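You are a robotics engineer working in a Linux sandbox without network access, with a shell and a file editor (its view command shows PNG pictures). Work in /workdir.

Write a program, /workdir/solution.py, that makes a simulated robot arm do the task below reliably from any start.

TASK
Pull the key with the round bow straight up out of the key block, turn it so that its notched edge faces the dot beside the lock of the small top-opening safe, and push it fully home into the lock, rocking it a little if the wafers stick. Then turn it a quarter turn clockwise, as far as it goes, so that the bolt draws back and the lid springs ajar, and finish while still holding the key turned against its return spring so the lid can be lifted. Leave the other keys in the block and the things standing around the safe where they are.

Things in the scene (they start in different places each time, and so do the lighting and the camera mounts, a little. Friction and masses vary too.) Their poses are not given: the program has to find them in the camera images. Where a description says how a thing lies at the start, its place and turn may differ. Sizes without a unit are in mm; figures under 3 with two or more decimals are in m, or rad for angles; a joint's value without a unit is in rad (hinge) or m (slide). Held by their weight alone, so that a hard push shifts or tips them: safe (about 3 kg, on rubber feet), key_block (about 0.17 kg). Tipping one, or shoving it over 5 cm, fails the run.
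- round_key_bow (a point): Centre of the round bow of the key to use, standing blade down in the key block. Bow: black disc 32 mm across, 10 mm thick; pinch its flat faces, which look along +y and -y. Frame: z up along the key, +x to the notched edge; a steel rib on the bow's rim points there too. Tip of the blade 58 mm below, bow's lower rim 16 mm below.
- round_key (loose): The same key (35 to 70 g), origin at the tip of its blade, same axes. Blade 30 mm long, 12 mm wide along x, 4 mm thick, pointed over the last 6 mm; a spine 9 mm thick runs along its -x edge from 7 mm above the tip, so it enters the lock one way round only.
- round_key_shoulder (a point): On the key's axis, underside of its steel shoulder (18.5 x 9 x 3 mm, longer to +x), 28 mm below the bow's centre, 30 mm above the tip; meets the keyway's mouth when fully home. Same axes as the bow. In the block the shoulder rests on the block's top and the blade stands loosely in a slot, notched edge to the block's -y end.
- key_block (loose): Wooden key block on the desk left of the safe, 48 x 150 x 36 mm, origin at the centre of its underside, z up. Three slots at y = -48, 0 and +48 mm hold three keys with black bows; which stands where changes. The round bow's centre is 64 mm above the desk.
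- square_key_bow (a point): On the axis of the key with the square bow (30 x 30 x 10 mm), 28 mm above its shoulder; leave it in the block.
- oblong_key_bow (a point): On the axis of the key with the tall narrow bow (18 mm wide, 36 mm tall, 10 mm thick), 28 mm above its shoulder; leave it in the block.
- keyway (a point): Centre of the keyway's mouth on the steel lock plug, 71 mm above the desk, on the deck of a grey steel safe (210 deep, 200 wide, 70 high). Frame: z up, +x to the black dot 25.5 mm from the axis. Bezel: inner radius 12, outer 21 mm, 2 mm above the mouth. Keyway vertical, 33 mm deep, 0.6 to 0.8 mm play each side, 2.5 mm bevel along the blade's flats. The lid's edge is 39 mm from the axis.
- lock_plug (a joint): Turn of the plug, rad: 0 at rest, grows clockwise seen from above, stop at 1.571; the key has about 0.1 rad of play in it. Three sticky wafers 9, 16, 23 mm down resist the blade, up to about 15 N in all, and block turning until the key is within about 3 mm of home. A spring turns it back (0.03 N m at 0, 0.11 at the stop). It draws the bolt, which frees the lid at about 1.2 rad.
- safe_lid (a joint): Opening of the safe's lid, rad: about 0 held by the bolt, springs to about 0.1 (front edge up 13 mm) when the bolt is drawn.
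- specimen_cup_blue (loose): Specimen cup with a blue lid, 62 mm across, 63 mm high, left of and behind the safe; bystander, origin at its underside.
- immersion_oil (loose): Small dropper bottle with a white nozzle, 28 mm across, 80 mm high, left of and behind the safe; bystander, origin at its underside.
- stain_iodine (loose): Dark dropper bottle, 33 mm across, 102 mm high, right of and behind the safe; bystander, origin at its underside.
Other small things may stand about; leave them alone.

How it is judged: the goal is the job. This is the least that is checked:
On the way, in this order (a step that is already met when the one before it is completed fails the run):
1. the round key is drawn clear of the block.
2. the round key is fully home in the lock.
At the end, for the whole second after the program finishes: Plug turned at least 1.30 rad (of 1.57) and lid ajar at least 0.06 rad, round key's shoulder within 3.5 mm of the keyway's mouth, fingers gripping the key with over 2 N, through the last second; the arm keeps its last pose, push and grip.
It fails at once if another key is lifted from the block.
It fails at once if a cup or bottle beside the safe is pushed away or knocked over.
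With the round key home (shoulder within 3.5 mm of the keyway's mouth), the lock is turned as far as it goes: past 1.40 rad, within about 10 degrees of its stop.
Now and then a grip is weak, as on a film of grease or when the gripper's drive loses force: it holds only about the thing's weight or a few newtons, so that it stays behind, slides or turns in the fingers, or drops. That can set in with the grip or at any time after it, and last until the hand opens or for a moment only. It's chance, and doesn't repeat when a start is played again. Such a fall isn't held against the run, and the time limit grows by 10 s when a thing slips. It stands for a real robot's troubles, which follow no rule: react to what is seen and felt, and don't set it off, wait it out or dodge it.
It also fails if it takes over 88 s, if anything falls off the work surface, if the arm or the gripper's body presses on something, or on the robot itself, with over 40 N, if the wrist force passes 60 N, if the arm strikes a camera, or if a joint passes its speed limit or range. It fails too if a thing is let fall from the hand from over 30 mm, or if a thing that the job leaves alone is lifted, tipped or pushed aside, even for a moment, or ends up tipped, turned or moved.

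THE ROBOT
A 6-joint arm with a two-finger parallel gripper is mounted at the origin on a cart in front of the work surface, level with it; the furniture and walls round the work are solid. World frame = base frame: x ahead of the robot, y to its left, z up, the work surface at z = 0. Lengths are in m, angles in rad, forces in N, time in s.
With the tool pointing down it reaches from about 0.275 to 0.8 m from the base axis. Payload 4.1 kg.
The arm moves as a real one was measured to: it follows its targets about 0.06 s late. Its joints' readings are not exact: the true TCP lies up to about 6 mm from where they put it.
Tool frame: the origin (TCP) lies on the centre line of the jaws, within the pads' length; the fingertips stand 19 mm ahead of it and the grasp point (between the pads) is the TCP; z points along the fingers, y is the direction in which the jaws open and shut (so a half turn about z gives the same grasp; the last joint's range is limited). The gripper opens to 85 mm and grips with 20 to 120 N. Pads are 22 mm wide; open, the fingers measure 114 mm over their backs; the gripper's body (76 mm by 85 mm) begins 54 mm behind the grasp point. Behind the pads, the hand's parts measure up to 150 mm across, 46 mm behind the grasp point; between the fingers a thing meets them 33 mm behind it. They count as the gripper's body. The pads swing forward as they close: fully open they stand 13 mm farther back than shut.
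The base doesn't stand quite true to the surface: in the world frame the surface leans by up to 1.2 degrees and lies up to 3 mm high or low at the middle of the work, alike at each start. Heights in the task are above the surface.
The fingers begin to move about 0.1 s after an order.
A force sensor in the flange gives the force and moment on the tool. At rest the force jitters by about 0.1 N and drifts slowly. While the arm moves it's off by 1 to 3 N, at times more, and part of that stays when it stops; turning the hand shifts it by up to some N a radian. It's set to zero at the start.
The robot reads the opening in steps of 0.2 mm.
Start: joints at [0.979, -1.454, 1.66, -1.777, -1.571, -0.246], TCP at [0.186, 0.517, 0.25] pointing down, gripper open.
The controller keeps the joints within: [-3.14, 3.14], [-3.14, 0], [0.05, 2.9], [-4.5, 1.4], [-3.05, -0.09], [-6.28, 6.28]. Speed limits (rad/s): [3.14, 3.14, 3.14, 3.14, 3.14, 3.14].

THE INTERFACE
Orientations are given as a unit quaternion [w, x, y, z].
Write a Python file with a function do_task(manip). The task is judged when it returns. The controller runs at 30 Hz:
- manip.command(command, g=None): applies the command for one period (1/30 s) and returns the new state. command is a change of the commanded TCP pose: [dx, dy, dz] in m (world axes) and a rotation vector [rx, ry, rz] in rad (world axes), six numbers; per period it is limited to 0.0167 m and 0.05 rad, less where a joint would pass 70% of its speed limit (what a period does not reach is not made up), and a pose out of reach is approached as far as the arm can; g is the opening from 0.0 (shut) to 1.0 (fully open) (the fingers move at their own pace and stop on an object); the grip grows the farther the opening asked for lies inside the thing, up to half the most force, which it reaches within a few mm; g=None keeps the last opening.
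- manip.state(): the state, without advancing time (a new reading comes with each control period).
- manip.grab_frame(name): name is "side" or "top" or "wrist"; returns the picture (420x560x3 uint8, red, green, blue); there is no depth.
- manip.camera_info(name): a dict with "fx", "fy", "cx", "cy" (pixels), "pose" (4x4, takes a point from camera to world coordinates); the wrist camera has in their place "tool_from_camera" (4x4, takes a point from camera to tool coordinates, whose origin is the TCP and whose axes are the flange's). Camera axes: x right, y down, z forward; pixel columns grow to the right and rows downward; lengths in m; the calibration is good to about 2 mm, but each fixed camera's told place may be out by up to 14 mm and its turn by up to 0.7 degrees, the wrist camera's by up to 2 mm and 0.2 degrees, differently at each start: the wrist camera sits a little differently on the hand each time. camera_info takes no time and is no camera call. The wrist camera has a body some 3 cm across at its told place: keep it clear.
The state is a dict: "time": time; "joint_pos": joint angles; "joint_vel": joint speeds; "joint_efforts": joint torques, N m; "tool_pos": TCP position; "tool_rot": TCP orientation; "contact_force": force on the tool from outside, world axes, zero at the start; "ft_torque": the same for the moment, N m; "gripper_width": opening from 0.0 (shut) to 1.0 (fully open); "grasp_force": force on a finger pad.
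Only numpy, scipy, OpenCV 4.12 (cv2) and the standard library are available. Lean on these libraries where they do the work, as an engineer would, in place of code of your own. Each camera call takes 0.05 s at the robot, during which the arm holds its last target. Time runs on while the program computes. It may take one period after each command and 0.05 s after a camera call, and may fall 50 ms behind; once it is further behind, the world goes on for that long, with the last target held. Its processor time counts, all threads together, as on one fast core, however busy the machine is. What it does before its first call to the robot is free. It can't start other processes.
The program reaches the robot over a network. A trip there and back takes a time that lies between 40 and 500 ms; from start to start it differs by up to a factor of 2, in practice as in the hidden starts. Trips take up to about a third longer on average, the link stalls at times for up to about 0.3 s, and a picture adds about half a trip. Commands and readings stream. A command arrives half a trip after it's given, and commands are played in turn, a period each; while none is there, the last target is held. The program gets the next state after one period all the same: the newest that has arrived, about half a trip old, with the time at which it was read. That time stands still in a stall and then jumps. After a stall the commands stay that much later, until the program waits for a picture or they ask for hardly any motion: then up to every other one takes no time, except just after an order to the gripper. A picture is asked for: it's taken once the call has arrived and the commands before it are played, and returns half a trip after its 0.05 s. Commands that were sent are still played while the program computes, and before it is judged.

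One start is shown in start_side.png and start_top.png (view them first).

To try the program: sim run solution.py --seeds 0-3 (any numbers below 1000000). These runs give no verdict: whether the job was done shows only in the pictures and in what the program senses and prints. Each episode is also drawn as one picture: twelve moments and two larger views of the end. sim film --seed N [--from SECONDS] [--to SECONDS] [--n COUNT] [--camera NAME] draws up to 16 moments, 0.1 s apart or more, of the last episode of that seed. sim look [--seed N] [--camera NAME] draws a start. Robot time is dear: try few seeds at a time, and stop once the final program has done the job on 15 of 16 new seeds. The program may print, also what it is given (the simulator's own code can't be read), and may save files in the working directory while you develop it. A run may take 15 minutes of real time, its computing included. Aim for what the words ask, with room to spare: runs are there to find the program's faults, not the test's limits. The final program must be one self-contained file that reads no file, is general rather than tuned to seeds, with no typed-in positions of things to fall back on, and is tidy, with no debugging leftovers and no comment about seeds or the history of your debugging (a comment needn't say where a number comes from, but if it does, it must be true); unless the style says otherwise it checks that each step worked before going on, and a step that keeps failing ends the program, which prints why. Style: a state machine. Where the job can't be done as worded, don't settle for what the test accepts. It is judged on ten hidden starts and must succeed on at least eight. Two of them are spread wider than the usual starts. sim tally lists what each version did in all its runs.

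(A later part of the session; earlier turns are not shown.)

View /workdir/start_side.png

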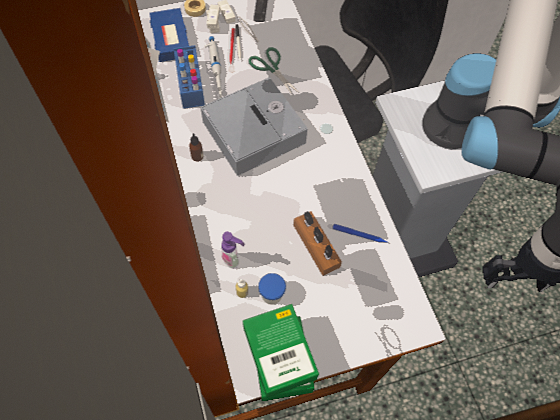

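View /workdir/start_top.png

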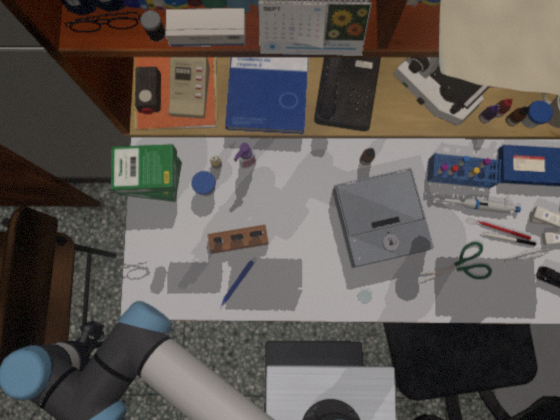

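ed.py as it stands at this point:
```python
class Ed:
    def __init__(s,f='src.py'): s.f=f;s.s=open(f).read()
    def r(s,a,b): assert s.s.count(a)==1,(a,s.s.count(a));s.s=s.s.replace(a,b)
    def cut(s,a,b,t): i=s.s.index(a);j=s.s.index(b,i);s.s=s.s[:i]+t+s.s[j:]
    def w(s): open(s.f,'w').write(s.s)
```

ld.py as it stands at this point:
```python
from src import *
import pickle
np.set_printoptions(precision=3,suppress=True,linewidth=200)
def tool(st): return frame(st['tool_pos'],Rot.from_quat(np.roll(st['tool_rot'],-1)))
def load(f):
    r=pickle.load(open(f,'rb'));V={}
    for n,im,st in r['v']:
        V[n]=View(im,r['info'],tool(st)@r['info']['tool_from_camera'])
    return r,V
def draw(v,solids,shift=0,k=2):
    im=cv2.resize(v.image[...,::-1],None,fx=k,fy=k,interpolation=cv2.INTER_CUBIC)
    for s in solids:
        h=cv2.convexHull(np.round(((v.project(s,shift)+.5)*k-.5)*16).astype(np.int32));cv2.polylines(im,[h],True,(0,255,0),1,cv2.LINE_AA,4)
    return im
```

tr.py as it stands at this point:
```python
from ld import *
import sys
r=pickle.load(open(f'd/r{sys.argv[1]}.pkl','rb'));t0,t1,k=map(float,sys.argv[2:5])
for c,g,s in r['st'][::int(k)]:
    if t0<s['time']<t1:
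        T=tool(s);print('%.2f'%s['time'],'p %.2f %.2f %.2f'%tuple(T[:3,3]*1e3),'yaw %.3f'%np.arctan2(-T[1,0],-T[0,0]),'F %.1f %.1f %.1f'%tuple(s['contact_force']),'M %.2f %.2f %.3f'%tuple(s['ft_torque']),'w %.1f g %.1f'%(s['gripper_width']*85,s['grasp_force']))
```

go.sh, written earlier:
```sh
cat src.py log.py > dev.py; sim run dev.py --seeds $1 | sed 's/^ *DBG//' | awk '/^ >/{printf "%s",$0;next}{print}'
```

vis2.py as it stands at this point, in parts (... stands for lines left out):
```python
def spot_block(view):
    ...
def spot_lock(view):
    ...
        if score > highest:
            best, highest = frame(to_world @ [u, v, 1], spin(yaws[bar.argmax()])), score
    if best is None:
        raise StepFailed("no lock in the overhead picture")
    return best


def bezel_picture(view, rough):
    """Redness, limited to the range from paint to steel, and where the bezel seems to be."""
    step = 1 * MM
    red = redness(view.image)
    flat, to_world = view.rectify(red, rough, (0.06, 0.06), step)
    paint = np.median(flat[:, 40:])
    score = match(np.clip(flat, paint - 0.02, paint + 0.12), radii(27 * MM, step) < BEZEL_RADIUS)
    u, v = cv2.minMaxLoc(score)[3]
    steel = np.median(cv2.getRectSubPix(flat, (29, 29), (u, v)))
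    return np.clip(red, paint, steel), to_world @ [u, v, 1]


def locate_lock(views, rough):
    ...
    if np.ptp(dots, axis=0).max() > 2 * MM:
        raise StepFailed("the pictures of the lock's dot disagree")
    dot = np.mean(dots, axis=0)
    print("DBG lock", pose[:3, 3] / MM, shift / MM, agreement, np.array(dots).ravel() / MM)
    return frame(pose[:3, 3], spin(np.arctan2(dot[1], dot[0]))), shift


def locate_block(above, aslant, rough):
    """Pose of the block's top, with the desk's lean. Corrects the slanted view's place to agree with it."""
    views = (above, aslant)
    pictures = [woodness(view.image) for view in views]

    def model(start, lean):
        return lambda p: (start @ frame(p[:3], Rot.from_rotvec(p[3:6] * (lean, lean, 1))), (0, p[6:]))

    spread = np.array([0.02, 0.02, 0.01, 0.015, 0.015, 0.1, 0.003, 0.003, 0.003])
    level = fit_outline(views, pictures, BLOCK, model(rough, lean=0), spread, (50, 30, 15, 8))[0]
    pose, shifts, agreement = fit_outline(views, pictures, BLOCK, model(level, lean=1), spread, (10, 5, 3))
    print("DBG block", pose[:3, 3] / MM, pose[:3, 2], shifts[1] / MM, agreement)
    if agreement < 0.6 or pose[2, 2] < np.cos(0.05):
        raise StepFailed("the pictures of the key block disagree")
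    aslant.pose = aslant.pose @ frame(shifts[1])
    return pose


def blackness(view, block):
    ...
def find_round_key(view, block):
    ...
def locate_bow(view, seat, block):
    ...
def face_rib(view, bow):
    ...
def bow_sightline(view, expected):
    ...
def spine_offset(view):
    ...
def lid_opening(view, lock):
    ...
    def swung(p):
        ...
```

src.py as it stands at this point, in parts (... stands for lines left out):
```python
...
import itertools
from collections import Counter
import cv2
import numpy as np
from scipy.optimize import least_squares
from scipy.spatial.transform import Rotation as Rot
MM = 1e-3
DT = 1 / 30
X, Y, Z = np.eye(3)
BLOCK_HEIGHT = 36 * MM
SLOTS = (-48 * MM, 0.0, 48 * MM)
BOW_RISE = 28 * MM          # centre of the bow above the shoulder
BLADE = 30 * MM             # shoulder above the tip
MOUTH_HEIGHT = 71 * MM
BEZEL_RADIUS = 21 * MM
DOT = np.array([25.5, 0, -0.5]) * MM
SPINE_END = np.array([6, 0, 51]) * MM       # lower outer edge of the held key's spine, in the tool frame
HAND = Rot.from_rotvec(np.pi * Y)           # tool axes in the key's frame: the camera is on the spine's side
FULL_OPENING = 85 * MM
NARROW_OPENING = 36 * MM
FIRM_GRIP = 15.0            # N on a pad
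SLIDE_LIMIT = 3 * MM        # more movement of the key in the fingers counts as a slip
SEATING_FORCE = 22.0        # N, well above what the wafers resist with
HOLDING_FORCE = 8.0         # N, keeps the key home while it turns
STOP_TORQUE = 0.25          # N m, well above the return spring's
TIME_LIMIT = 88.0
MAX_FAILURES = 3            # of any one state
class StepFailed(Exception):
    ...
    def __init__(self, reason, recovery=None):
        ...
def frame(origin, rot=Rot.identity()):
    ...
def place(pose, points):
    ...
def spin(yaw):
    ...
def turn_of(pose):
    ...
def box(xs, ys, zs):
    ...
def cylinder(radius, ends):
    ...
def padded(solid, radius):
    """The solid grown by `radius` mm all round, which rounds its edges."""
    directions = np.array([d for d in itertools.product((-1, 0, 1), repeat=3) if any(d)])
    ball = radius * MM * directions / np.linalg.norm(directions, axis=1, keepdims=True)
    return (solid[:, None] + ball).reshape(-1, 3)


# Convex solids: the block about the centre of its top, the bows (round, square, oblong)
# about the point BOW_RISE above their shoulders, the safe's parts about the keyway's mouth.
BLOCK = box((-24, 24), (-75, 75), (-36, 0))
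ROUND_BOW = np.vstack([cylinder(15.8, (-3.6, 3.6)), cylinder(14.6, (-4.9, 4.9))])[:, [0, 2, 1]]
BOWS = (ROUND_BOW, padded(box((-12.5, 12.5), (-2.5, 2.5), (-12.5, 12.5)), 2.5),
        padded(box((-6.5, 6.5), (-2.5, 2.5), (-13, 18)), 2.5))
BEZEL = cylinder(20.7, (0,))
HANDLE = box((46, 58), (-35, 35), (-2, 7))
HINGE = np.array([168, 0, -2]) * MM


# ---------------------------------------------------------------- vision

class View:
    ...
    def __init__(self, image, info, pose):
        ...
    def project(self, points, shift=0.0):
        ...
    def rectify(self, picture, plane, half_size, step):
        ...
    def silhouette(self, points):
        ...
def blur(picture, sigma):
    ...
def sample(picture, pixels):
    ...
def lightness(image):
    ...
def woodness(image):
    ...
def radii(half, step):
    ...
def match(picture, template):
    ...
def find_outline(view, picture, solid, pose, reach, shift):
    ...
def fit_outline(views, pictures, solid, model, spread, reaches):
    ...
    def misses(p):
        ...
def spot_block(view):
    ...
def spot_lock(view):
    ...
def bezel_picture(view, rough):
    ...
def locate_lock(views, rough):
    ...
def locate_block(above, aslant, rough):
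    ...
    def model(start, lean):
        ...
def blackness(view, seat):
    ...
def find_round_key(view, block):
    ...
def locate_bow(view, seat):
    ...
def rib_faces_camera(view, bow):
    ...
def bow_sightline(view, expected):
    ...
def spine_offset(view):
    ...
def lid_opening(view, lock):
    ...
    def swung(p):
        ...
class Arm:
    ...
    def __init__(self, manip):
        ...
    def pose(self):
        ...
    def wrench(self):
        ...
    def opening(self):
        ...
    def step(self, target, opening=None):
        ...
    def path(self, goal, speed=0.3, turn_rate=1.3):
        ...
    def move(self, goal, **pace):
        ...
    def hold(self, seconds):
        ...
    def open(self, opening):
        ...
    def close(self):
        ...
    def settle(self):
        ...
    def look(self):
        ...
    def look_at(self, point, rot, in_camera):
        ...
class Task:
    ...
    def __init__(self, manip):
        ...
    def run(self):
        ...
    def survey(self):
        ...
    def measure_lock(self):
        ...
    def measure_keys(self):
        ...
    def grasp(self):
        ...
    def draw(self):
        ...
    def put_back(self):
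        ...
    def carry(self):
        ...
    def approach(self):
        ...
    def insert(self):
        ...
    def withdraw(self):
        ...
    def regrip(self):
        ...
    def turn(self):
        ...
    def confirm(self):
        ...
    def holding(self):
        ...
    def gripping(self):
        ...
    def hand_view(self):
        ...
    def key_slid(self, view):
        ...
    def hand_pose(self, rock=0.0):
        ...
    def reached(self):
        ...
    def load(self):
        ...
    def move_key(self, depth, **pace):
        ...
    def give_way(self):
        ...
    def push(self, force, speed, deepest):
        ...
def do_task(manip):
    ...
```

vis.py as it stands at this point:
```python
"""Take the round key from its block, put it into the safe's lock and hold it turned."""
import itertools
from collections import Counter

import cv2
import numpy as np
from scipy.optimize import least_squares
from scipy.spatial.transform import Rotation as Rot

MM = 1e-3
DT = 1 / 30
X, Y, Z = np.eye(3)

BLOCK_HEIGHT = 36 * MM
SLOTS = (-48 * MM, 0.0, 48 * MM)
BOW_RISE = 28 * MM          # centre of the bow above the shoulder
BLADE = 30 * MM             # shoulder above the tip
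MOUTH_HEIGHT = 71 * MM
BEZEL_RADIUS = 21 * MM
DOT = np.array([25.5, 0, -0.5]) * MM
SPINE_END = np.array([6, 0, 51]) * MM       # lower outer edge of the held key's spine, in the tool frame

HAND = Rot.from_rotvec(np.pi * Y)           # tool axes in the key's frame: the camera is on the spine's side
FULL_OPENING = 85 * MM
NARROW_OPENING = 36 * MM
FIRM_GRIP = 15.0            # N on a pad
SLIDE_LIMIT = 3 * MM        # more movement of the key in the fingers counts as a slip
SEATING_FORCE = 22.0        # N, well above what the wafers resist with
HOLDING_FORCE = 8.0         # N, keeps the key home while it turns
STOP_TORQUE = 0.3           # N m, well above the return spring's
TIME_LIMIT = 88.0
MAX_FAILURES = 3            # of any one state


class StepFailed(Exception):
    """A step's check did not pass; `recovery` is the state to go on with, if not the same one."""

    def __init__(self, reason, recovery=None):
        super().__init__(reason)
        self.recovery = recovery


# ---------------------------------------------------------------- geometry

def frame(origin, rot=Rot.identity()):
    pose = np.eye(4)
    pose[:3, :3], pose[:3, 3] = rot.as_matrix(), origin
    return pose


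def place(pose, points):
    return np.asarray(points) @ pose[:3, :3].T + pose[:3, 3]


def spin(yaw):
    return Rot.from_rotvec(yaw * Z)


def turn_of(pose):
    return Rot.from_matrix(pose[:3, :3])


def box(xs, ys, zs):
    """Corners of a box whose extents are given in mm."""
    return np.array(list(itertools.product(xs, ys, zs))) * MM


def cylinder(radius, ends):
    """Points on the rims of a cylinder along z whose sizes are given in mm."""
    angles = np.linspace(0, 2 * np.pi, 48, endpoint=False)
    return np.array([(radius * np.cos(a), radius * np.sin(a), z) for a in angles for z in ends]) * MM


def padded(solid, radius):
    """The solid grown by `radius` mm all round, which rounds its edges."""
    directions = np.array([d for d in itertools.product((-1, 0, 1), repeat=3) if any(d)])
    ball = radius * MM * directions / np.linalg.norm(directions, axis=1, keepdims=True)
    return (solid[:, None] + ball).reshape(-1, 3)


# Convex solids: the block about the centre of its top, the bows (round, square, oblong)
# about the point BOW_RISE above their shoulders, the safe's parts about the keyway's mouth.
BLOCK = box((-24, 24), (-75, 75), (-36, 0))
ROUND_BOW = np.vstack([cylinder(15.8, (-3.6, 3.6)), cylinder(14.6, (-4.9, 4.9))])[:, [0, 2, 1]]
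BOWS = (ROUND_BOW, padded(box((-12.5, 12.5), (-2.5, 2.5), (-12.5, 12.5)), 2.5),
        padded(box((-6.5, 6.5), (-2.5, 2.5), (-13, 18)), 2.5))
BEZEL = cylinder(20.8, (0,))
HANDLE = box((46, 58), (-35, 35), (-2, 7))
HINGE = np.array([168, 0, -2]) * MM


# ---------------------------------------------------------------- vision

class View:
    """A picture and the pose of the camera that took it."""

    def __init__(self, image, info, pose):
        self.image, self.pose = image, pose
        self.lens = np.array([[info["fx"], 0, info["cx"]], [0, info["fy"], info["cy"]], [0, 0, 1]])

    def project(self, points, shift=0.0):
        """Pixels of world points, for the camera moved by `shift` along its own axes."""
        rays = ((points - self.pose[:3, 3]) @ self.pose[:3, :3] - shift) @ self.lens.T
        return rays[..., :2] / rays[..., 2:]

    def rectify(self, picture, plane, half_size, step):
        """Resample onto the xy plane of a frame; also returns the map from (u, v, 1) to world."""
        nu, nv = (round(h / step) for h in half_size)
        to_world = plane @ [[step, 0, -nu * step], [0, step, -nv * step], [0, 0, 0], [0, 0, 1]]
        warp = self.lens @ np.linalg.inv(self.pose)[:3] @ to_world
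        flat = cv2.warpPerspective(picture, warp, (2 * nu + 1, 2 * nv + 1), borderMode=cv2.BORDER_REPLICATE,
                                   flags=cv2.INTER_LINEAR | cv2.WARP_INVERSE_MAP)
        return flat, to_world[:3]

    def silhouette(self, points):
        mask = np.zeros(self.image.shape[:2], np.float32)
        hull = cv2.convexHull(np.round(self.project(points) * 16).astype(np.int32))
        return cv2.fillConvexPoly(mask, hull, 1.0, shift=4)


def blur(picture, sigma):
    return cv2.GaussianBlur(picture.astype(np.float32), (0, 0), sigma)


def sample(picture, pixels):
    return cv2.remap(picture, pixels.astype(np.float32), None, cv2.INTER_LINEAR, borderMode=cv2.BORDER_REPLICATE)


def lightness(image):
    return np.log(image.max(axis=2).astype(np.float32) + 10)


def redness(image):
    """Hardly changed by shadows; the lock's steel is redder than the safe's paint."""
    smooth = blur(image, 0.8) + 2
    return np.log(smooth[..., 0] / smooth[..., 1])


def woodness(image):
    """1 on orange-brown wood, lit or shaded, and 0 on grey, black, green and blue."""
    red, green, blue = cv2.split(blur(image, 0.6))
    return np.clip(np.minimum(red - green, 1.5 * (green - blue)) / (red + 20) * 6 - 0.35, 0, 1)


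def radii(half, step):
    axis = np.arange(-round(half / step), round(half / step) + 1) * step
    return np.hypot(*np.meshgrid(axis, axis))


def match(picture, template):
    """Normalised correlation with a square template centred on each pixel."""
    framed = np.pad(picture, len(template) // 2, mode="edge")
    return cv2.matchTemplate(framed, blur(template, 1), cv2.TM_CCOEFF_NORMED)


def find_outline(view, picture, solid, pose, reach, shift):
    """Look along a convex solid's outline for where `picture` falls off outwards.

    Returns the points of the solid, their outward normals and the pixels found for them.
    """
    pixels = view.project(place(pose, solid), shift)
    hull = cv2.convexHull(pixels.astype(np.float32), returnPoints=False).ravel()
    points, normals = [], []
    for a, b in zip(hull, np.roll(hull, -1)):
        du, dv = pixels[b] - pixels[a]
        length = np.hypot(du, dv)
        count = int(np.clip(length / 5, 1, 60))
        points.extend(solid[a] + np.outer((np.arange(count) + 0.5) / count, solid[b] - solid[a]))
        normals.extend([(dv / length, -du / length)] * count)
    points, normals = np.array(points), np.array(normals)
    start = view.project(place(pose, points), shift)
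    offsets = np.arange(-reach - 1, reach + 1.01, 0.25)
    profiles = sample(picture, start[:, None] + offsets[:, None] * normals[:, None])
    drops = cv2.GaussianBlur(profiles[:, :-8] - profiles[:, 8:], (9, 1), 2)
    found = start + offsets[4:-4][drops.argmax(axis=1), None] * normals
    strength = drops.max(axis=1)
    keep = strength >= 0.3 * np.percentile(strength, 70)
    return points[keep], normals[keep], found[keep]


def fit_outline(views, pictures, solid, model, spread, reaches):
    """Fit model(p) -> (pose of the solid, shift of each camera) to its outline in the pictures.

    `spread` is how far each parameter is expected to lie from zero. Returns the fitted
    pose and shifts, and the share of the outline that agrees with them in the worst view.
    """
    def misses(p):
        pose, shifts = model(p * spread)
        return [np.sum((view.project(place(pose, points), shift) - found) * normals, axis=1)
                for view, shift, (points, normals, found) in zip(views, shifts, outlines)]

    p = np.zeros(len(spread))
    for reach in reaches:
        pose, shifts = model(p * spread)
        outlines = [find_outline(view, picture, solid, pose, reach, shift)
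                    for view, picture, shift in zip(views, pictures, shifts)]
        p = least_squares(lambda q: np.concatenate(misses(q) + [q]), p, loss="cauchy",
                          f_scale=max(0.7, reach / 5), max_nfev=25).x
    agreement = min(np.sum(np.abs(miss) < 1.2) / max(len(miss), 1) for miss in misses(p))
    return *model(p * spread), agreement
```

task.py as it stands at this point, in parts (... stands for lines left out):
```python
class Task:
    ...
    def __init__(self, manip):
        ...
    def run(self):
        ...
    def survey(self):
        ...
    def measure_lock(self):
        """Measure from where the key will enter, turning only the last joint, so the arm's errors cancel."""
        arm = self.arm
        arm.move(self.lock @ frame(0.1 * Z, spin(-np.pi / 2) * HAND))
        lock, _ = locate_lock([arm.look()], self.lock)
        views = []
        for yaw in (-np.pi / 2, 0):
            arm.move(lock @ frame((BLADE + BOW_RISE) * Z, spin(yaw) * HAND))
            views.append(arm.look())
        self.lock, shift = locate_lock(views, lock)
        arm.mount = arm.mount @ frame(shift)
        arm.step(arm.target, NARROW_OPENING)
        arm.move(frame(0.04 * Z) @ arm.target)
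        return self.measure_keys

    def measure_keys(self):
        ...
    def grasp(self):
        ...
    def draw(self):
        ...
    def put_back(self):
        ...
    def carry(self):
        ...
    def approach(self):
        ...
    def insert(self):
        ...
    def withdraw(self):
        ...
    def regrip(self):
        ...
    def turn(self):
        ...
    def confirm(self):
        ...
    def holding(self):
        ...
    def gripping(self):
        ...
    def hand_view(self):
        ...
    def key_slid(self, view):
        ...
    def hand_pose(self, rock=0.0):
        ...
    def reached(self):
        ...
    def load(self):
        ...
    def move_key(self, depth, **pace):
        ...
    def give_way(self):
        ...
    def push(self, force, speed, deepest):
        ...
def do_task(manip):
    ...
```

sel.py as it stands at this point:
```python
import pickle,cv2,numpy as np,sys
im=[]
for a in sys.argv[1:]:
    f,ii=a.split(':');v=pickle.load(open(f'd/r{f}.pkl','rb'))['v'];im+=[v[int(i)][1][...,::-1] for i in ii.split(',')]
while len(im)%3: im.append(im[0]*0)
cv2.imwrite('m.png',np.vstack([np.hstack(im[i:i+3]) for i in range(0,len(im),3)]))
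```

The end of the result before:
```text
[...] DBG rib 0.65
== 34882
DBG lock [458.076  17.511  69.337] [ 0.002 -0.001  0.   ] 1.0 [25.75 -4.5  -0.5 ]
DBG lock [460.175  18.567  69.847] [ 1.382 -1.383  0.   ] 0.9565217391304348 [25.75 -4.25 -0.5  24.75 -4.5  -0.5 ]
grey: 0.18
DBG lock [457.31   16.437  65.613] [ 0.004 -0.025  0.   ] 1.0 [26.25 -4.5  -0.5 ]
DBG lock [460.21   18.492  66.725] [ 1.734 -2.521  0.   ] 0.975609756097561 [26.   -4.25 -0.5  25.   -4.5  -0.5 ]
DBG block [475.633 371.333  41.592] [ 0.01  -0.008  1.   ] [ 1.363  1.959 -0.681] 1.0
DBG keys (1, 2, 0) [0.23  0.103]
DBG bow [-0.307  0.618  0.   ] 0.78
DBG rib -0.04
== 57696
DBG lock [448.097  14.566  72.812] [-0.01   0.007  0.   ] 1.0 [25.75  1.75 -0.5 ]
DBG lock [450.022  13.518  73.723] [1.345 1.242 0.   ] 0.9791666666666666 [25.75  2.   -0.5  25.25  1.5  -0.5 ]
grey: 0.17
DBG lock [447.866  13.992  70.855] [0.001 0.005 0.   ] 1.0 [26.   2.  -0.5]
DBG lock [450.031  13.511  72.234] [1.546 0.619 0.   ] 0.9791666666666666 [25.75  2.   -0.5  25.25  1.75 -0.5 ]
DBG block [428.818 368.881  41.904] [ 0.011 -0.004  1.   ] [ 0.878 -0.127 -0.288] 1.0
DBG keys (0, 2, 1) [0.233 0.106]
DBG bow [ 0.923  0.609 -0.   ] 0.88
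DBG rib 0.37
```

```bash
cd /workdir; python3 - <<'E'
from ed import Ed
e=Ed()
e.cut('def bezel_picture','def locate_block','''def find_disc(view, around, radius, reach, light=True):
    """World position of a light or dark disc within `reach` of a frame's origin, on its xy plane.

    Each bit of rim votes alike, however faint, and tint votes too, so shadows hardly matter.
    """
    step = max(0.2 * MM, reach / 80)
    half = radius + reach
    flat, to_world = view.rectify(view.image, around, (half + 2 * MM,) * 2, step)
    red, green, blue = cv2.split(np.log(blur(flat, 0.4 * MM / step) + 5))
    slopes = np.gradient(np.dstack([(red + green + blue) / 3, red - green, blue - green]), axis=(0, 1))
    steepness = np.hypot(*slopes) + 0.08 * step / MM
    rims = np.gradient(blur(radii(radius + 2 * MM, step) < radius, 0.3 * MM / step))
    votes = sum(cv2.filter2D(slope / steepness, -1, rim) for slope, rim in zip(slopes, rims))
    score = votes[..., 0] + np.hypot(votes[..., 1], votes[..., 2]) if light else -votes[..., 0]
    u, v = cv2.minMaxLoc(score, (radii(half + 2 * MM, step) < reach).astype(np.uint8))[3]
    return to_world @ [u, v, 1]


def find_lock(view, rough):
    """Pose of the keyway from its bezel and dot in one close picture, at the height of `rough`."""
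    centre = find_disc(view, rough, BEZEL_RADIUS, 45 * MM)
    dot = find_disc(view, frame(centre, turn_of(rough)) @ frame(DOT), DOT_RADIUS, 8 * MM, light=False) - centre
    if abs(np.linalg.norm(dot) - DOT[0]) > 2 * MM:
        raise StepFailed("no bezel with a dot beside it")
    return frame(centre, spin(np.arctan2(dot[1], dot[0])))


def locate_lock(views, lock):
    """Exact pose of the keyway, from the bezel and the deck's screws, and the camera's shift on its mount.

    The shift shows because the pictures are taken from one place with the hand turned differently.
    """
    sightings = []
    for view, screws in zip(views, (SCREWS[1:], SCREWS[:2])):
        seen = find_lock(view, lock)
        for point, radius in [(np.zeros(3), BEZEL_RADIUS)] + [(screw, SCREW_RADIUS) for screw in screws]:
            sightings.append((view, point, view.project(find_disc(view, seen @ frame(point), radius, 8 * MM))))

    def model(p):
        return lock @ frame(p[:3] * 10 * MM, Rot.from_rotvec(p[3:6] * 0.04)), np.append(p[6:] * 5 * MM, 0)

    def misses(p):
        pose, shift = model(p)
        return np.array([view.project(place(pose, point), shift) - pixel for view, point, pixel in sightings])

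    p = least_squares(lambda q: np.append(misses(q), q), np.zeros(8), loss="soft_l1").x
    print("DBG lock", model(p)[0][:3, 3] / MM, model(p)[0][:3, 2], model(p)[1] / MM, np.linalg.norm(misses(p), axis=1))
    if np.sum(np.linalg.norm(misses(p), axis=1) > 2.5) > 1:
        raise StepFailed("the pictures of the lock disagree")
    return model(p)


''')
e.r('BEZEL = cylinder(20.7, (0,))\n','')
e.r('BEZEL_RADIUS = 21 * MM\n','BEZEL_RADIUS, DOT_RADIUS, SCREW_RADIUS = 20.7 * MM, 2.5 * MM, 3.5 * MM\nSCREWS = np.array([(-22, -85, 0), (-22, 85, 0), (24, 85, 0)]) * MM\n')
e.r('lock, _ = locate_lock([arm.look()], self.lock)','lock = find_lock(arm.look(), self.lock)')
e.w()
E
cat > t8.py <<'E'
from ld import *
for f,z in (('89720',73.5),('82286',73.0),('34882',74.0)):
    r,V=load(f'd/r{f}.pkl');top=View(V[0].image,r['top'],r['top']['pose']);L=spot_lock(top);L[2,3]=z*MM
    for i,sc in ((1,SCREWS),(2,SCREWS[1:]),(3,SCREWS[:2])):
        l=find_lock(V[i],L);l[:3,3]=find_disc(V[i],l,BEZEL_RADIUS,.005)
        print(f,i,[place(np.linalg.inv(l),find_disc(V[i],l@frame(s),SCREW_RADIUS,.008))[:2]*1e3 for s in sc])
E
python3 t8.py
```

```text
89720 1 [array([-21.4, -85. ]), array([-18.8,  86.4]), array([27. , 85.6])]
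89720 2 [array([-18. ,  86.6]), array([27.8, 85.4])]
89720 3 [array([-21. , -85.4]), array([-19.2,  86.4])]
82286 1 [array([-23. , -84.6]), array([-17.,  88.]), array([29.4, 86.2])]
82286 2 [array([-17.,  88.]), array([29.4, 86.2])]
82286 3 [array([-20.8, -86.2]), array([-20.6,  87. ])]
34882 1 [array([-19.4, -85.2]), array([-19.6,  86.2]), array([26.4, 86. ])]
34882 2 [array([-18.8,  86.2]), array([27.2, 85.8])]
34882 3 [array([-20.6, -85.6]), array([-21. ,  86.2])]
```

```bash
cd /workdir; sed -i 's/(-22, -85, 0), (-22, 85, 0), (24, 85, 0)/(-20, -86, 0), (-20, 86, 0), (26, 86, 0)/; s/frame(point), radius, 8 \* MM/frame(point), radius, 9 * MM/' src.py; cat > t7.py <<'E'
from ld import *
import sys,time
for f in sys.argv[1:]:
    print('==',f)
    r,V=load(f'd/r{f}.pkl');top=View(V[0].image,r['top'],r['top']['pose']);L0=spot_lock(top);B=spot_block(top)
    t=time.time();L=find_lock(V[1],L0);print(L[:3,3]*1e3)
    G=[View(np.repeat(V[i].image[...,1:2],3,2),r['info'],V[i].pose) for i in (1,2,3)]
    locate_lock([V[2],V[3]],L);print('grey:',round(time.time()-t,2))
    locate_lock(G[1:],find_lock(G[0],L0))
E
python3 t7.py 89720 82286 56120 34882 57696
```

```text
== 89720
[450.259  43.445  71.   ]
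DBG lock [450.939  43.995  73.568] [-0.003 -0.005  1.   ] [ 0.445 -0.047  0.   ] [0.038 0.226 0.254 0.258 0.073 0.168]
grey: 0.23
DBG lock [451.047  44.076  73.807] [-0.01  -0.004  1.   ] [ 0.532 -0.128  0.   ] [0.272 0.55  0.417 0.36  0.178 0.179]
== 82286
[484.661  28.934  71.   ]
DBG lock [486.302  29.77   75.114] [-0.018 -0.003  1.   ] [0.602 0.595 0.   ] [0.378 0.414 0.117 0.36  0.219 0.263]
grey: 0.22
DBG lock [486.287  29.754  75.328] [-0.025 -0.001  1.   ] [0.575 0.568 0.   ] [0.512 0.518 0.154 0.55  0.307 0.366]
== 56120
[487.243 -33.137  71.   ]
DBG lock [489.971 -32.045  73.641] [-0.009 -0.011  1.   ] [2.532 0.76  0.   ] [0.341 0.288 0.148 0.142 0.193 0.193]
grey: 0.2
DBG lock [489.923 -32.188  73.722] [-0.006 -0.01   1.   ] [2.494 0.772 0.   ] [0.228 0.323 0.254 0.351 0.175 0.265]
== 34882
[458.528  18.138  71.   ]
DBG lock [459.999  18.564  73.972] [-0.011 -0.005  1.   ] [0.869 0.16  0.   ] [0.12  0.226 0.155 0.453 0.212 0.212]
grey: 0.22
DBG lock [460.12   18.52   74.459] [-0.014 -0.008  1.   ] [0.9   0.263 0.   ] [0.15  0.07  0.076 0.845 0.281 0.358]
== 57696
[447.74   14.194  71.   ]
DBG lock [449.962  13.613  75.392] [ 0.001 -0.007  1.   ] [1.185 1.776 0.   ] [0.052 0.217 0.161 0.093 0.038 0.077]
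grey: 0.21
DBG lock [450.067  13.479  75.614] [-0.001 -0.009  1.   ] [1.177 1.865 0.   ] [0.217 0.289 0.277 0.112 0.187 0.128]
```

```bash
cd /workdir; cat > t8.py <<'E'
from ld import *
S=np.array([(-20,-86,0),(-20,86,0),(26,86,0),(26,-86,0)])*MM
for f in '89720 82286 56120 34882 57696'.split():
    r,V=load(f'd/r{f}.pkl');top=View(V[0].image,r['top'],r['top']['pose']);L=find_lock(V[1],spot_lock(top));L,sh=locate_lock([V[2],V[3]],L)
    v=V[1];px=np.array([v.project(find_disc(v,L@frame(s),SCREW_RADIUS,.008)) for s in S])
    m=lambda p:L@frame(p[:3],Rot.from_rotvec(p[3:]))
    o=least_squares(lambda p:(v.project(place(m(p),S),sh)-px).ravel(),np.zeros(6));print(m(o.x)[:3,2],m(o.x)[:3,3]*1e3,o.fun)
E
python3 t8.py | grep -v DBG
```

```text
[ 0.011 -0.006  1.   ] [450.858  44.261  72.821] [-0.104  0.037  0.024  0.207  0.042 -0.192  0.023 -0.056]
[ 0.013 -0.012  1.   ] [486.003  29.807  74.269] [ 0.053  0.025  0.007  0.07   0.018 -0.083 -0.084 -0.009]
[ 0.013 -0.012  1.   ] [490.005 -31.951  73.213] [-0.063 -0.01   0.027  0.272  0.047 -0.266 -0.027  0.003]
[ 0.018 -0.011  1.   ] [459.925  18.547  73.359] [-0.044  0.008 -0.003  0.177  0.054 -0.168 -0.019 -0.02 ]
[ 0.019 -0.01   1.   ] [449.61   13.545  75.258] [-0.014 -0.044 -0.01  -0.107 -0.029  0.114  0.064  0.037]
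```

```bash
cd /workdir; sed -i 's/(-20, -86, 0), (-20, 86, 0), (26, 86, 0)/(-20, -86, -0.5), (-20, 86, -0.5), (26, 86, -0.5)/' src.py; sh go.sh 1,3,4,5,6,7
```

```text
seed 1: ran (42.15 s, 0.81 s of it while the program computed)
  peaks (forces smoothed over 0.04 s; joint_speed as a share of its limit): {'wrist_N': 23.03, 'joint_speed': 0.51}
  printed:
 > survey 0.0 > measure_lock 0.0 lock [489.969 -32.059  73.918] [ 0.002 -0.007  1.   ] [2.516 0.796 0.   ] [0.197 0.11  0.262 0.151 0.149 0.031]
 > measure_keys 9.4 block [465.722 249.187  41.7  ] [ 0.017 -0.005  1.   ] [ 1.008  0.026 -1.78 ] 0.9917355371900827
 keys (0, 2, 1) [0.336 0.087]
 > grasp 14.4 bow [0.088 0.654 0.   ] 0.79
 rib -0.01
 > draw 18.4 slide 0.2
 inhand [ 0.083  0.    -0.002]
 > carry 20.4 > approach 23.1 slide 0.7
 > insert 25.4 home [31.397 30.226] [-5.531  1.415 19.907  0.522  1.574  0.011] [-1.206  0.299 -0.022]
 slide 0.2
 > turn 35.9 > confirm 39.9 lid 0.9382716049382716
 end [ 1.909  0.1   29.959] [ 3.424 -3.263  9.366  1.135 -0.494  0.499] 63.91396164894104
 slide 0.7
    The key is home and held at the stop, and the lid is ajar.
    log 56120
seed 3: ran (39.58 s, 0.81 s of it while the program computed)
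  peaks (forces smoothed over 0.04 s; joint_speed as a share of its limit): {'wrist_N': 21.59, 'joint_speed': 0.56}
  printed:
 > survey 0.0 > measure_lock 0.0 lock [450.004  13.588  75.604] [ 0.01  -0.008  1.   ] [1.165 1.799 0.   ] [0.173 0.36  0.482 0.169 0.149 0.033]
 > measure_keys 8.5 block [428.498 368.403  42.113] [ 0.012 -0.005  1.   ] [ 0.538 -0.688 -0.649] 1.0
 keys (0, 2, 1) [0.23  0.107]
 > grasp 13.3 bow [0.688 0.527 0.   ] 0.98
 rib 0.06
 > draw 16.9 slide 0.0
 inhand [0.384 0.4   0.   ]
 > carry 18.7 > approach 21.3 slide 0.0
 > insert 23.3 home [33.307 32.325] [-5.516  1.483 19.606  0.392  1.545  0.002] [-0.62   0.037 -0.008]
 slide 0.0
 > turn 33.5 > confirm 37.6 lid 0.891566265060241
 end [ 1.936  0.1   32.01 ] [ 2.243 -1.488  8.349 -0.428 -0.226  0.475] 63.923020362854004
 slide 0.0
    The key is home and held at the stop, and the lid is ajar.
    log 57696
seed 4: ran (40.97 s, 0.72 s of it while the program computed)
  peaks (forces smoothed over 0.04 s; joint_speed as a share of its limit): {'wrist_N': 24.29, 'joint_speed': 0.58}
  printed:
 > survey 0.0 > measure_lock 0.0 lock [435.099   2.784  73.914] [-0.01 -0.01  1.  ] [1.203 2.168 0.   ] [0.35  0.42  0.109 0.493 0.276 0.21 ]
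 > measure_keys 9.0 block [415.843 304.041  39.785] [ 0.021 -0.006  1.   ] [ 0.478 -1.713 -1.507] 0.9918032786885246
 keys (1, 0, 2) [0.245 0.094]
 > grasp 13.9 bow [0.689 0.816 0.   ] 0.78
 rib 0.04
 > draw 17.6 slide 1.0
 inhand [0.284 0.4   0.002]
 > carry 19.5 > approach 21.8 slide 1.0
 > insert 24.1 home [32.858 31.924] [-5.895  2.542 21.091  0.726  1.906  0.006] [-0.705 -0.123 -0.015]
 slide 1.0
 > turn 34.7 > confirm 39.0 lid 0.8823529411764706
 end [ 1.942  0.089 31.581] [-2.703  1.54   8.191  0.182 -0.493  0.495] 66.06836915016174
 slide 1.0
    The key is home and held at the stop, and the lid is ajar.
    log 29957
seed 5: ran (40.08 s, 0.77 s of it while the program computed)
  peaks (forces smoothed over 0.04 s; joint_speed as a share of its limit): {'wrist_N': 23.27, 'joint_speed': 0.53}
  printed:
 > survey 0.0 > measure_lock 0.0 lock [427.118 121.18   75.807] [-0.003 -0.008  1.   ] [0.633 3.158 0.   ] [0.033 0.047 0.089 0.051 0.074 0.04 ]
 > measure_keys 8.7 block [366.574 393.714  42.512] [ 0.024 -0.007  1.   ] [ 0.29  -0.929 -1.099] 0.9921875
 keys (0, 1, 2) [0.264 0.091]
 > grasp 13.5 bow [ 0.286 -0.089  0.   ] 1.0
 rib 0.08
 > draw 17.3 slide 0.2
 inhand [0.283 0.3   0.   ]
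 > carry 19.2 > approach 21.8 slide 0.0
 > insert 24.0 home [32.756 31.787] [-5.151  0.511 20.507  0.032  1.712  0.037] [-0.752 -0.068 -0.018]
 slide 0.0
 > turn 34.8 > confirm 38.0 lid 0.8918918918918919
 end [ 1.722  0.081 31.469] [ 2.938  3.332  8.786  0.083 -0.553  0.236] 63.86584997177124
 slide 0.0
    The key is home and held at the stop, and the lid is ajar.
    log 66423
seed 6: ran (41.21 s, 0.82 s of it while the program computed)
  peaks (forces smoothed over 0.04 s; joint_speed as a share of its limit): {'wrist_N': 22.26, 'joint_speed': 0.6}
  printed:
 > survey 0.0 > measure_lock 0.0 lock [436.63  -51.865  75.715] [-0.    -0.005  1.   ] [0.641 1.556 0.   ] [0.135 0.199 0.299 0.144 0.104 0.121]
 > measure_keys 9.1 block [472.73  297.362  42.259] [ 0.016 -0.006  1.   ] [ 0.559 -0.029 -1.183] 1.0
 keys (1, 2, 0) [0.226 0.106]
 > grasp 14.3 bow [0.265 1.229 0.   ] 0.84
 rib 0.04
 > draw 18.1 slide 0.2
 inhand [ 0.183  0.1   -0.002]
 > carry 20.0 > approach 22.4 slide 0.2
 > insert 24.6 home [32.75  31.804] [-4.609  2.415 19.35   0.619  1.474  0.021] [-0.801 -0.001 -0.013]
 slide 0.2
 > turn 34.9 > confirm 39.2 lid 0.9876543209876543
 end [ 1.969  0.106 31.436] [ 3.915  2.686  8.971 -0.008  0.105  0.453] 63.781360387802124
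 slide 0.2
    The key is home and held at the stop, and the lid is ajar.
    log 99336
seed 7: ran (33.14 s, 0.74 s of it while the program computed)
  peaks (forces smoothed over 0.04 s; joint_speed as a share of its limit): {'wrist_N': 19.61, 'joint_speed': 0.4}
  printed:
 > survey 0.0 > measure_lock 0.0 lock [487.627  38.688  75.401] [-0.003 -0.009  1.   ] [1.632 1.509 0.   ] [0.163 0.17  0.043 0.165 0.119 0.025]
 > measure_keys 9.0 block [457.58  332.656  41.781] [ 0.012 -0.006  1.   ] [ 0.629 -0.392 -1.321] 1.0
 keys (0, 2, 1) [0.23  0.105]
 > grasp 14.2 bow [0.182 0.481 0.   ] 0.91
 rib -0.05
 > draw 17.9 slide 0.5
    draw failed: the blade does not hang straight below the fingers
 > put_back 19.9    put_back failed: the key does not go back into its slot
 > put_back 24.6    put_back failed: the key does not go back into its slot
 > put_back 28.1    Giving up, put_back keeps failing: the key does not go back into its slot
    log 85422
seed 1 drawn, picture: /workdir/pics/film_15_1.png
seed 3 drawn, picture: /workdir/pics/film_15_3.png
seed 4 drawn, picture: /workdir/pics/film_15_4.png
seed 5 drawn, picture: /workdir/pics/film_15_5.png
seed 6 drawn, picture: /workdir/pics/film_15_6.png
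seed 7 drawn, picture: /workdir/pics/film_15_7.png
6 run
```

```bash
cd /workdir; python3 tr.py 85422 17 26 3; python3 tr.py 66423 36.5 41 3; python3 - <<'E'
from ld import *
r,V=load('d/r85422.pkl')
im=[cv2.resize((255*(V[i].image[200:345,160:270,::-1]/255)**.55).astype(np.uint8),None,fx=5,fy=5,interpolation=cv2.INTER_CUBIC) for i in (6,7,8)]
cv2.imwrite('m.png',np.hstack(im[:3]))
E
sim film --seed 7 --from 17 --to 33 --camera wrist --n 12
```

View /workdir/m.png

```text
17.07 p 468.49 285.47 69.26 yaw -1.358 F -1.1 0.7 -0.0 M 0.02 0.00 -0.004 w 36.0 g 0.0
17.18 p 468.57 285.48 69.36 yaw -1.358 F -1.1 0.6 0.0 M -0.00 -0.00 0.011 w 22.7 g 0.0
17.27 p 468.54 285.48 69.35 yaw -1.358 F -1.6 0.6 5.3 M 0.01 0.19 0.002 w 9.2 g 35.0
17.37 p 468.65 285.53 69.50 yaw -1.358 F -0.8 0.7 1.5 M 0.00 -0.03 0.006 w 9.1 g 62.8
17.47 p 468.64 285.51 69.49 yaw -1.358 F -0.7 0.7 1.3 M 0.02 -0.05 0.001 w 9.1 g 62.8
17.98 p 468.56 285.50 69.40 yaw -1.358 F -1.0 0.7 0.2 M 0.00 -0.02 0.009 w 9.9 g 2.9
18.11 p 468.58 285.50 69.41 yaw -1.358 F -0.9 0.6 0.3 M 0.01 0.00 -0.004 w 9.9 g 2.9
18.20 p 468.55 285.49 69.39 yaw -1.358 F -0.9 0.7 -0.0 M 0.01 0.01 0.012 w 9.9 g 2.9
18.28 p 468.50 285.47 69.95 yaw -1.358 F -0.9 0.7 -0.4 M -0.01 0.01 -0.002 w 9.9 g 2.8
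18.39 p 468.54 285.45 72.14 yaw -1.358 F -1.2 0.8 -0.1 M 0.01 0.02 0.003 w 9.9 g 2.6
18.45 p 468.67 285.47 73.32 yaw -1.358 F -1.0 0.7 -0.4 M 0.01 -0.02 0.004 w 9.9 g 2.5
18.61 p 468.61 285.40 78.33 yaw -1.358 F -0.5 0.6 -0.8 M -0.00 -0.00 0.005 w 9.9 g 2.5
18.68 p 468.66 285.40 81.72 yaw -1.358 F -1.1 1.1 -0.7 M 0.00 0.03 -0.007 w 9.9 g 2.9
18.79 p 468.73 285.40 86.97 yaw -1.358 F -0.7 1.1 -0.7 M -0.00 -0.02 0.002 w 9.9 g 2.9
18.88 p 468.80 285.35 91.13 yaw -1.358 F -0.8 0.9 -0.4 M -0.00 0.01 -0.001 w 9.9 g 2.9
19.00 p 468.87 285.33 97.19 yaw -1.358 F -0.7 0.6 -1.1 M 0.00 -0.01 -0.009 w 7.5 g 63.4
19.09 p 468.93 285.32 101.24 yaw -1.358 F -0.3 0.8 -0.9 M 0.01 -0.00 0.008 w 7.5 g 63.4
19.20 p 469.00 285.29 105.24 yaw -1.358 F -0.4 0.9 -1.0 M -0.01 0.00 0.011 w 7.5 g 63.4
19.28 p 469.02 285.29 107.51 yaw -1.358 F -0.9 0.8 -0.7 M -0.00 -0.01 -0.013 w 7.5 g 63.4
19.35 p 469.04 285.29 108.74 yaw -1.358 F -0.7 1.3 -0.4 M 0.01 0.00 -0.008 w 7.5 g 63.4
19.94 p 469.01 285.25 109.35 yaw -1.358 F -1.0 1.0 -1.0 M 0.02 -0.00 -0.036 w 7.5 g 63.4
20.03 p 468.97 285.26 109.31 yaw -1.358 F -0.8 1.1 -0.9 M 0.04 -0.01 0.001 w 7.5 g 63.4
20.14 p 469.04 285.25 109.38 yaw -1.358 F -1.0 1.1 -0.7 M 0.02 0.00 0.005 w 7.5 g 63.4
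20.25 p 469.02 285.28 108.72 yaw -1.358 F -0.7 1.3 -0.7 M 0.00 -0.02 -0.006 w 7.5 g 63.4
20.35 p 468.97 285.30 107.71 yaw -1.358 F -0.8 1.1 -0.8 M -0.00 0.01 -0.022 w 7.5 g 63.4
20.44 p 468.98 285.26 107.46 yaw -1.358 F -1.1 0.8 -0.5 M 0.01 0.00 0.013 w 7.5 g 63.4
20.53 p 469.00 285.29 107.28 yaw -1.358 F -1.0 0.9 -0.2 M 0.00 0.01 0.005 w 7.5 g 63.4
20.66 p 468.96 285.29 106.13 yaw -1.358 F -1.0 0.8 -0.5 M 0.03 0.01 0.018 w 7.5 g 63.4
20.74 p 468.92 285.28 105.60 yaw -1.358 F -1.2 0.6 -0.2 M -0.01 0.01 0.018 w 7.5 g 63.4
20.84 p 468.96 285.29 105.59 yaw -1.358 F -1.0 0.7 -0.1 M 0.01 0.01 0.011 w 7.5 g 63.4
20.94 p 468.97 285.31 105.14 yaw -1.358 F -0.9 0.7 -0.4 M 0.02 -0.01 -0.018 w 7.5 g 63.4
21.05 p 468.94 285.30 104.19 yaw -1.358 F -1.1 0.6 -0.2 M 0.02 0.03 -0.005 w 7.5 g 63.4
21.12 p 468.91 285.28 103.74 yaw -1.358 F -1.1 0.8 -0.4 M 0.01 0.01 -0.013 w 7.5 g 63.4
21.26 p 468.95 285.31 103.47 yaw -1.358 F -1.2 0.7 -0.1 M 0.02 0.01 -0.008 w 7.5 g 63.4
21.35 p 468.92 285.31 102.77 yaw -1.358 F -1.2 0.9 -0.4 M 0.01 0.02 -0.005 w 7.5 g 63.4
21.45 p 468.92 285.31 102.21 yaw -1.358 F -1.0 1.0 0.0 M -0.00 0.01 0.007 w 7.5 g 63.4
21.55 p 468.90 285.30 101.76 yaw -1.358 F -1.0 1.0 -0.2 M 0.00 0.01 -0.004 w 7.5 g 63.4
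21.64 p 468.92 285.34 101.31 yaw -1.358 F -1.0 1.0 -0.3 M 0.03 0.00 0.004 w 7.5 g 63.4
21.76 p 468.91 285.33 100.65 yaw -1.358 F -0.9 1.0 -0.3 M 0.00 0.00 0.004 w 7.5 g 63.4
21.85 p 468.87 285.33 100.14 yaw -1.358 F -0.7 0.9 -0.1 M 0.05 -0.01 -0.013 w 7.5 g 63.4
21.91 p 468.88 285.30 99.90 yaw -1.358 F -0.6 1.1 -0.4 M 0.03 0.01 0.016 w 7.5 g 63.4
22.02 p 468.90 285.30 99.14 yaw -1.358 F -0.9 1.1 -0.1 M 0.02 -0.00 0.005 w 7.5 g 63.4
22.12 p 468.86 285.32 98.57 yaw -1.358 F -0.6 0.7 -0.3 M 0.01 0.01 -0.010 w 7.5 g 63.4
22.25 p 468.86 285.31 98.18 yaw -1.358 F -0.8 0.9 -0.4 M 0.01 -0.01 -0.002 w 7.5 g 63.4
22.32 p 468.88 285.33 98.14 yaw -1.358 F -0.9 0.8 -0.3 M 0.02 -0.01 0.016 w 7.5 g 63.4
22.44 p 468.86 285.32 97.40 yaw -1.358 F -0.6 0.7 -0.2 M 0.02 0.01 0.009 w 7.5 g 63.4
22.51 p 468.86 285.33 97.03 yaw -1.358 F -1.0 0.9 0.0 M 0.01 0.01 -0.010 w 7.5 g 63.4
22.60 p 468.83 285.34 96.39 yaw -1.358 F -1.1 0.9 -0.2 M 0.03 0.01 -0.001 w 7.5 g 63.4
22.73 p 468.85 285.35 96.26 yaw -1.358 F -0.8 1.0 0.0 M 0.01 0.02 -0.029 w 7.5 g 63.4
22.84 p 468.83 285.36 95.43 yaw -1.358 F -0.5 1.1 0.0 M 0.03 0.00 -0.002 w 7.5 g 63.4
22.93 p 468.83 285.34 94.78 yaw -1.358 F -0.8 1.1 -0.2 M 0.03 0.02 -0.008 w 7.5 g 63.4
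23.03 p 468.83 285.34 94.46 yaw -1.358 F -0.9 0.7 0.0 M 0.02 0.00 -0.002 w 7.5 g 63.4
23.16 p 468.84 285.35 93.84 yaw -1.358 F -1.2 1.0 0.5 M 0.02 0.01 0.004 w 7.5 g 63.5
23.25 p 469.00 285.44 93.65 yaw -1.358 F -2.1 0.7 6.9 M -0.05 0.44 0.003 w 7.5 g 64.3
23.35 p 469.17 285.52 93.48 yaw -1.358 F -3.1 0.4 11.9 M -0.10 0.74 -0.004 w 7.5 g 64.9
23.44 p 469.31 285.59 93.34 yaw -1.358 F -4.3 0.2 16.7 M -0.16 1.01 0.002 w 7.5 g 65.6
23.56 p 469.50 285.56 93.25 yaw -1.358 F -5.0 -0.1 19.1 M -0.28 1.23 -0.013 w 7.5 g 65.9
23.66 p 469.44 285.67 93.26 yaw -1.358 F -4.8 -0.3 18.5 M -0.26 1.21 0.012 w 7.5 g 65.8
23.70 p 469.39 285.76 93.26 yaw -1.358 F -4.6 0.0 17.7 M -0.28 1.16 -0.017 w 7.5 g 65.8
23.85 p 469.39 285.78 93.36 yaw -1.358 F -3.6 -0.2 15.5 M -0.34 0.90 -0.022 w 7.5 g 65.4
23.95 p 469.38 285.41 93.40 yaw -1.358 F -3.6 -0.0 14.2 M -0.25 0.84 -0.007 w 7.5 g 65.3
24.05 p 469.36 285.19 93.45 yaw -1.358 F -3.7 0.3 13.0 M -0.10 0.79 -0.015 w 7.5 g 65.1
24.16 p 469.21 285.45 93.50 yaw -1.358 F -3.0 0.5 11.1 M -0.15 0.70 -0.002 w 7.5 g 64.9
24.26 p 469.05 285.85 93.51 yaw -1.358 F -2.7 0.1 9.7 M -0.26 0.58 0.016 w 7.5 g 64.7
24.32 p 469.07 285.86 93.56 yaw -1.358 F -2.6 0.2 9.5 M -0.28 0.50 -0.018 w 7.5 g 64.6
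24.46 p 469.15 285.36 93.60 yaw -1.358 F -2.5 -0.2 8.5 M -0.17 0.44 -0.013 w 7.5 g 64.6
24.55 p 469.19 285.07 93.63 yaw -1.358 F -2.6 0.3 8.2 M -0.04 0.45 0.007 w 7.5 g 64.5
24.65 p 469.14 285.25 93.63 yaw -1.358 F -2.4 0.7 8.0 M -0.06 0.44 0.011 w 7.5 g 64.5
24.76 p 468.91 285.43 93.98 yaw -1.358 F -1.0 1.0 -0.9 M 0.05 -0.00 -0.001 w 7.5 g 63.5
24.85 p 468.69 285.30 98.22 yaw -1.358 F -1.2 1.2 -0.2 M -0.01 0.01 -0.002 w 7.5 g 63.5
24.96 p 469.05 285.35 102.50 yaw -1.358 F -0.5 0.9 0.3 M 0.04 -0.00 0.005 w 7.5 g 63.5
25.04 p 468.97 285.14 102.34 yaw -1.358 F -0.9 0.5 -0.2 M -0.01 -0.01 -0.013 w 7.5 g 63.5
25.12 p 468.90 285.12 101.91 yaw -1.358 F -1.1 0.6 -0.1 M 0.00 0.01 0.000 w 7.5 g 63.5
25.20 p 468.89 285.24 101.25 yaw -1.358 F -0.7 0.9 -0.2 M 0.00 0.01 0.019 w 7.5 g 63.5
25.35 p 468.80 285.37 100.26 yaw -1.358 F -0.8 1.0 -0.1 M 0.04 0.00 -0.004 w 7.5 g 63.5
25.45 p 468.85 285.31 100.19 yaw -1.358 F -0.8 1.0 0.2 M 0.03 -0.00 0.007 w 7.5 g 63.5
25.53 p 468.87 285.31 99.80 yaw -1.358 F -1.1 0.8 0.5 M 0.01 0.02 0.004 w 7.5 g 63.5
25.66 p 468.83 285.30 98.80 yaw -1.358 F -0.9 0.4 0.2 M -0.00 -0.00 -0.010 w 7.5 g 63.5
25.76 p 468.79 285.34 98.41 yaw -1.358 F -0.8 0.6 0.1 M 0.01 0.01 0.001 w 7.5 g 63.5
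25.84 p 468.81 285.34 98.18 yaw -1.358 F -1.0 0.8 0.0 M 0.01 0.00 -0.013 w 7.5 g 63.5
25.90 p 468.84 285.35 97.96 yaw -1.358 F -0.9 1.0 -0.2 M 0.01 -0.01 -0.014 w 7.5 g 63.5
36.55 p 427.82 120.73 102.33 yaw -0.851 F 2.0 -2.1 6.7 M -0.10 -0.96 0.021 w 9.1 g 63.5
36.68 p 427.81 120.70 102.34 yaw -0.971 F 1.9 -2.7 6.3 M -0.15 -0.96 0.053 w 9.1 g 63.4
36.77 p 427.79 120.69 102.33 yaw -1.054 F 2.1 -2.1 6.5 M -0.16 -0.98 0.070 w 9.1 g 63.4
36.88 p 427.79 120.66 102.35 yaw -1.151 F 1.6 -1.8 6.5 M -0.17 -0.92 0.073 w 9.1 g 63.4
36.98 p 427.77 120.64 102.34 yaw -1.241 F 2.4 -1.4 6.8 M -0.18 -0.93 0.103 w 9.1 g 63.5
37.04 p 427.74 120.62 102.33 yaw -1.294 F 1.9 -2.1 7.2 M -0.20 -0.86 0.093 w 9.1 g 63.5
37.17 p 427.73 120.63 102.34 yaw -1.406 F 2.1 -1.7 7.3 M -0.21 -0.84 0.100 w 9.1 g 63.5
37.19 p 427.73 120.61 102.34 yaw -1.421 F 2.0 -1.7 8.0 M -0.23 -0.81 0.121 w 9.1 g 63.5
37.19 p 427.73 120.61 102.34 yaw -1.421 F 2.0 -1.7 8.0 M -0.23 -0.81 0.121 w 9.1 g 63.5
37.44 p 427.65 120.61 102.32 yaw -1.628 F 1.5 -1.5 8.4 M -0.20 -0.69 0.081 w 9.1 g 63.7
37.55 p 427.65 120.61 102.32 yaw -1.638 F 2.2 -1.9 7.8 M -0.24 -0.71 0.117 w 9.1 g 63.7
37.68 p 427.65 120.62 102.32 yaw -1.691 F 1.8 -1.0 8.6 M -0.22 -0.66 0.111 w 9.1 g 63.8
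37.73 p 427.64 120.63 102.32 yaw -1.711 F 2.0 -1.0 8.2 M -0.21 -0.66 0.123 w 9.1 g 63.8
37.88 p 427.63 120.61 102.33 yaw -1.765 F 1.8 -1.3 8.4 M -0.25 -0.57 0.115 w 9.1 g 63.8
37.98 p 427.61 120.64 102.31 yaw -1.791 F 2.5 -0.7 8.9 M -0.21 -0.57 0.133 w 9.1 g 63.8
38.08 p 427.62 120.62 102.32 yaw -1.809 F 2.0 -0.6 8.2 M -0.21 -0.56 0.112 w 9.1 g 63.9
picture: /workdir/pics/part_0_7.png
```

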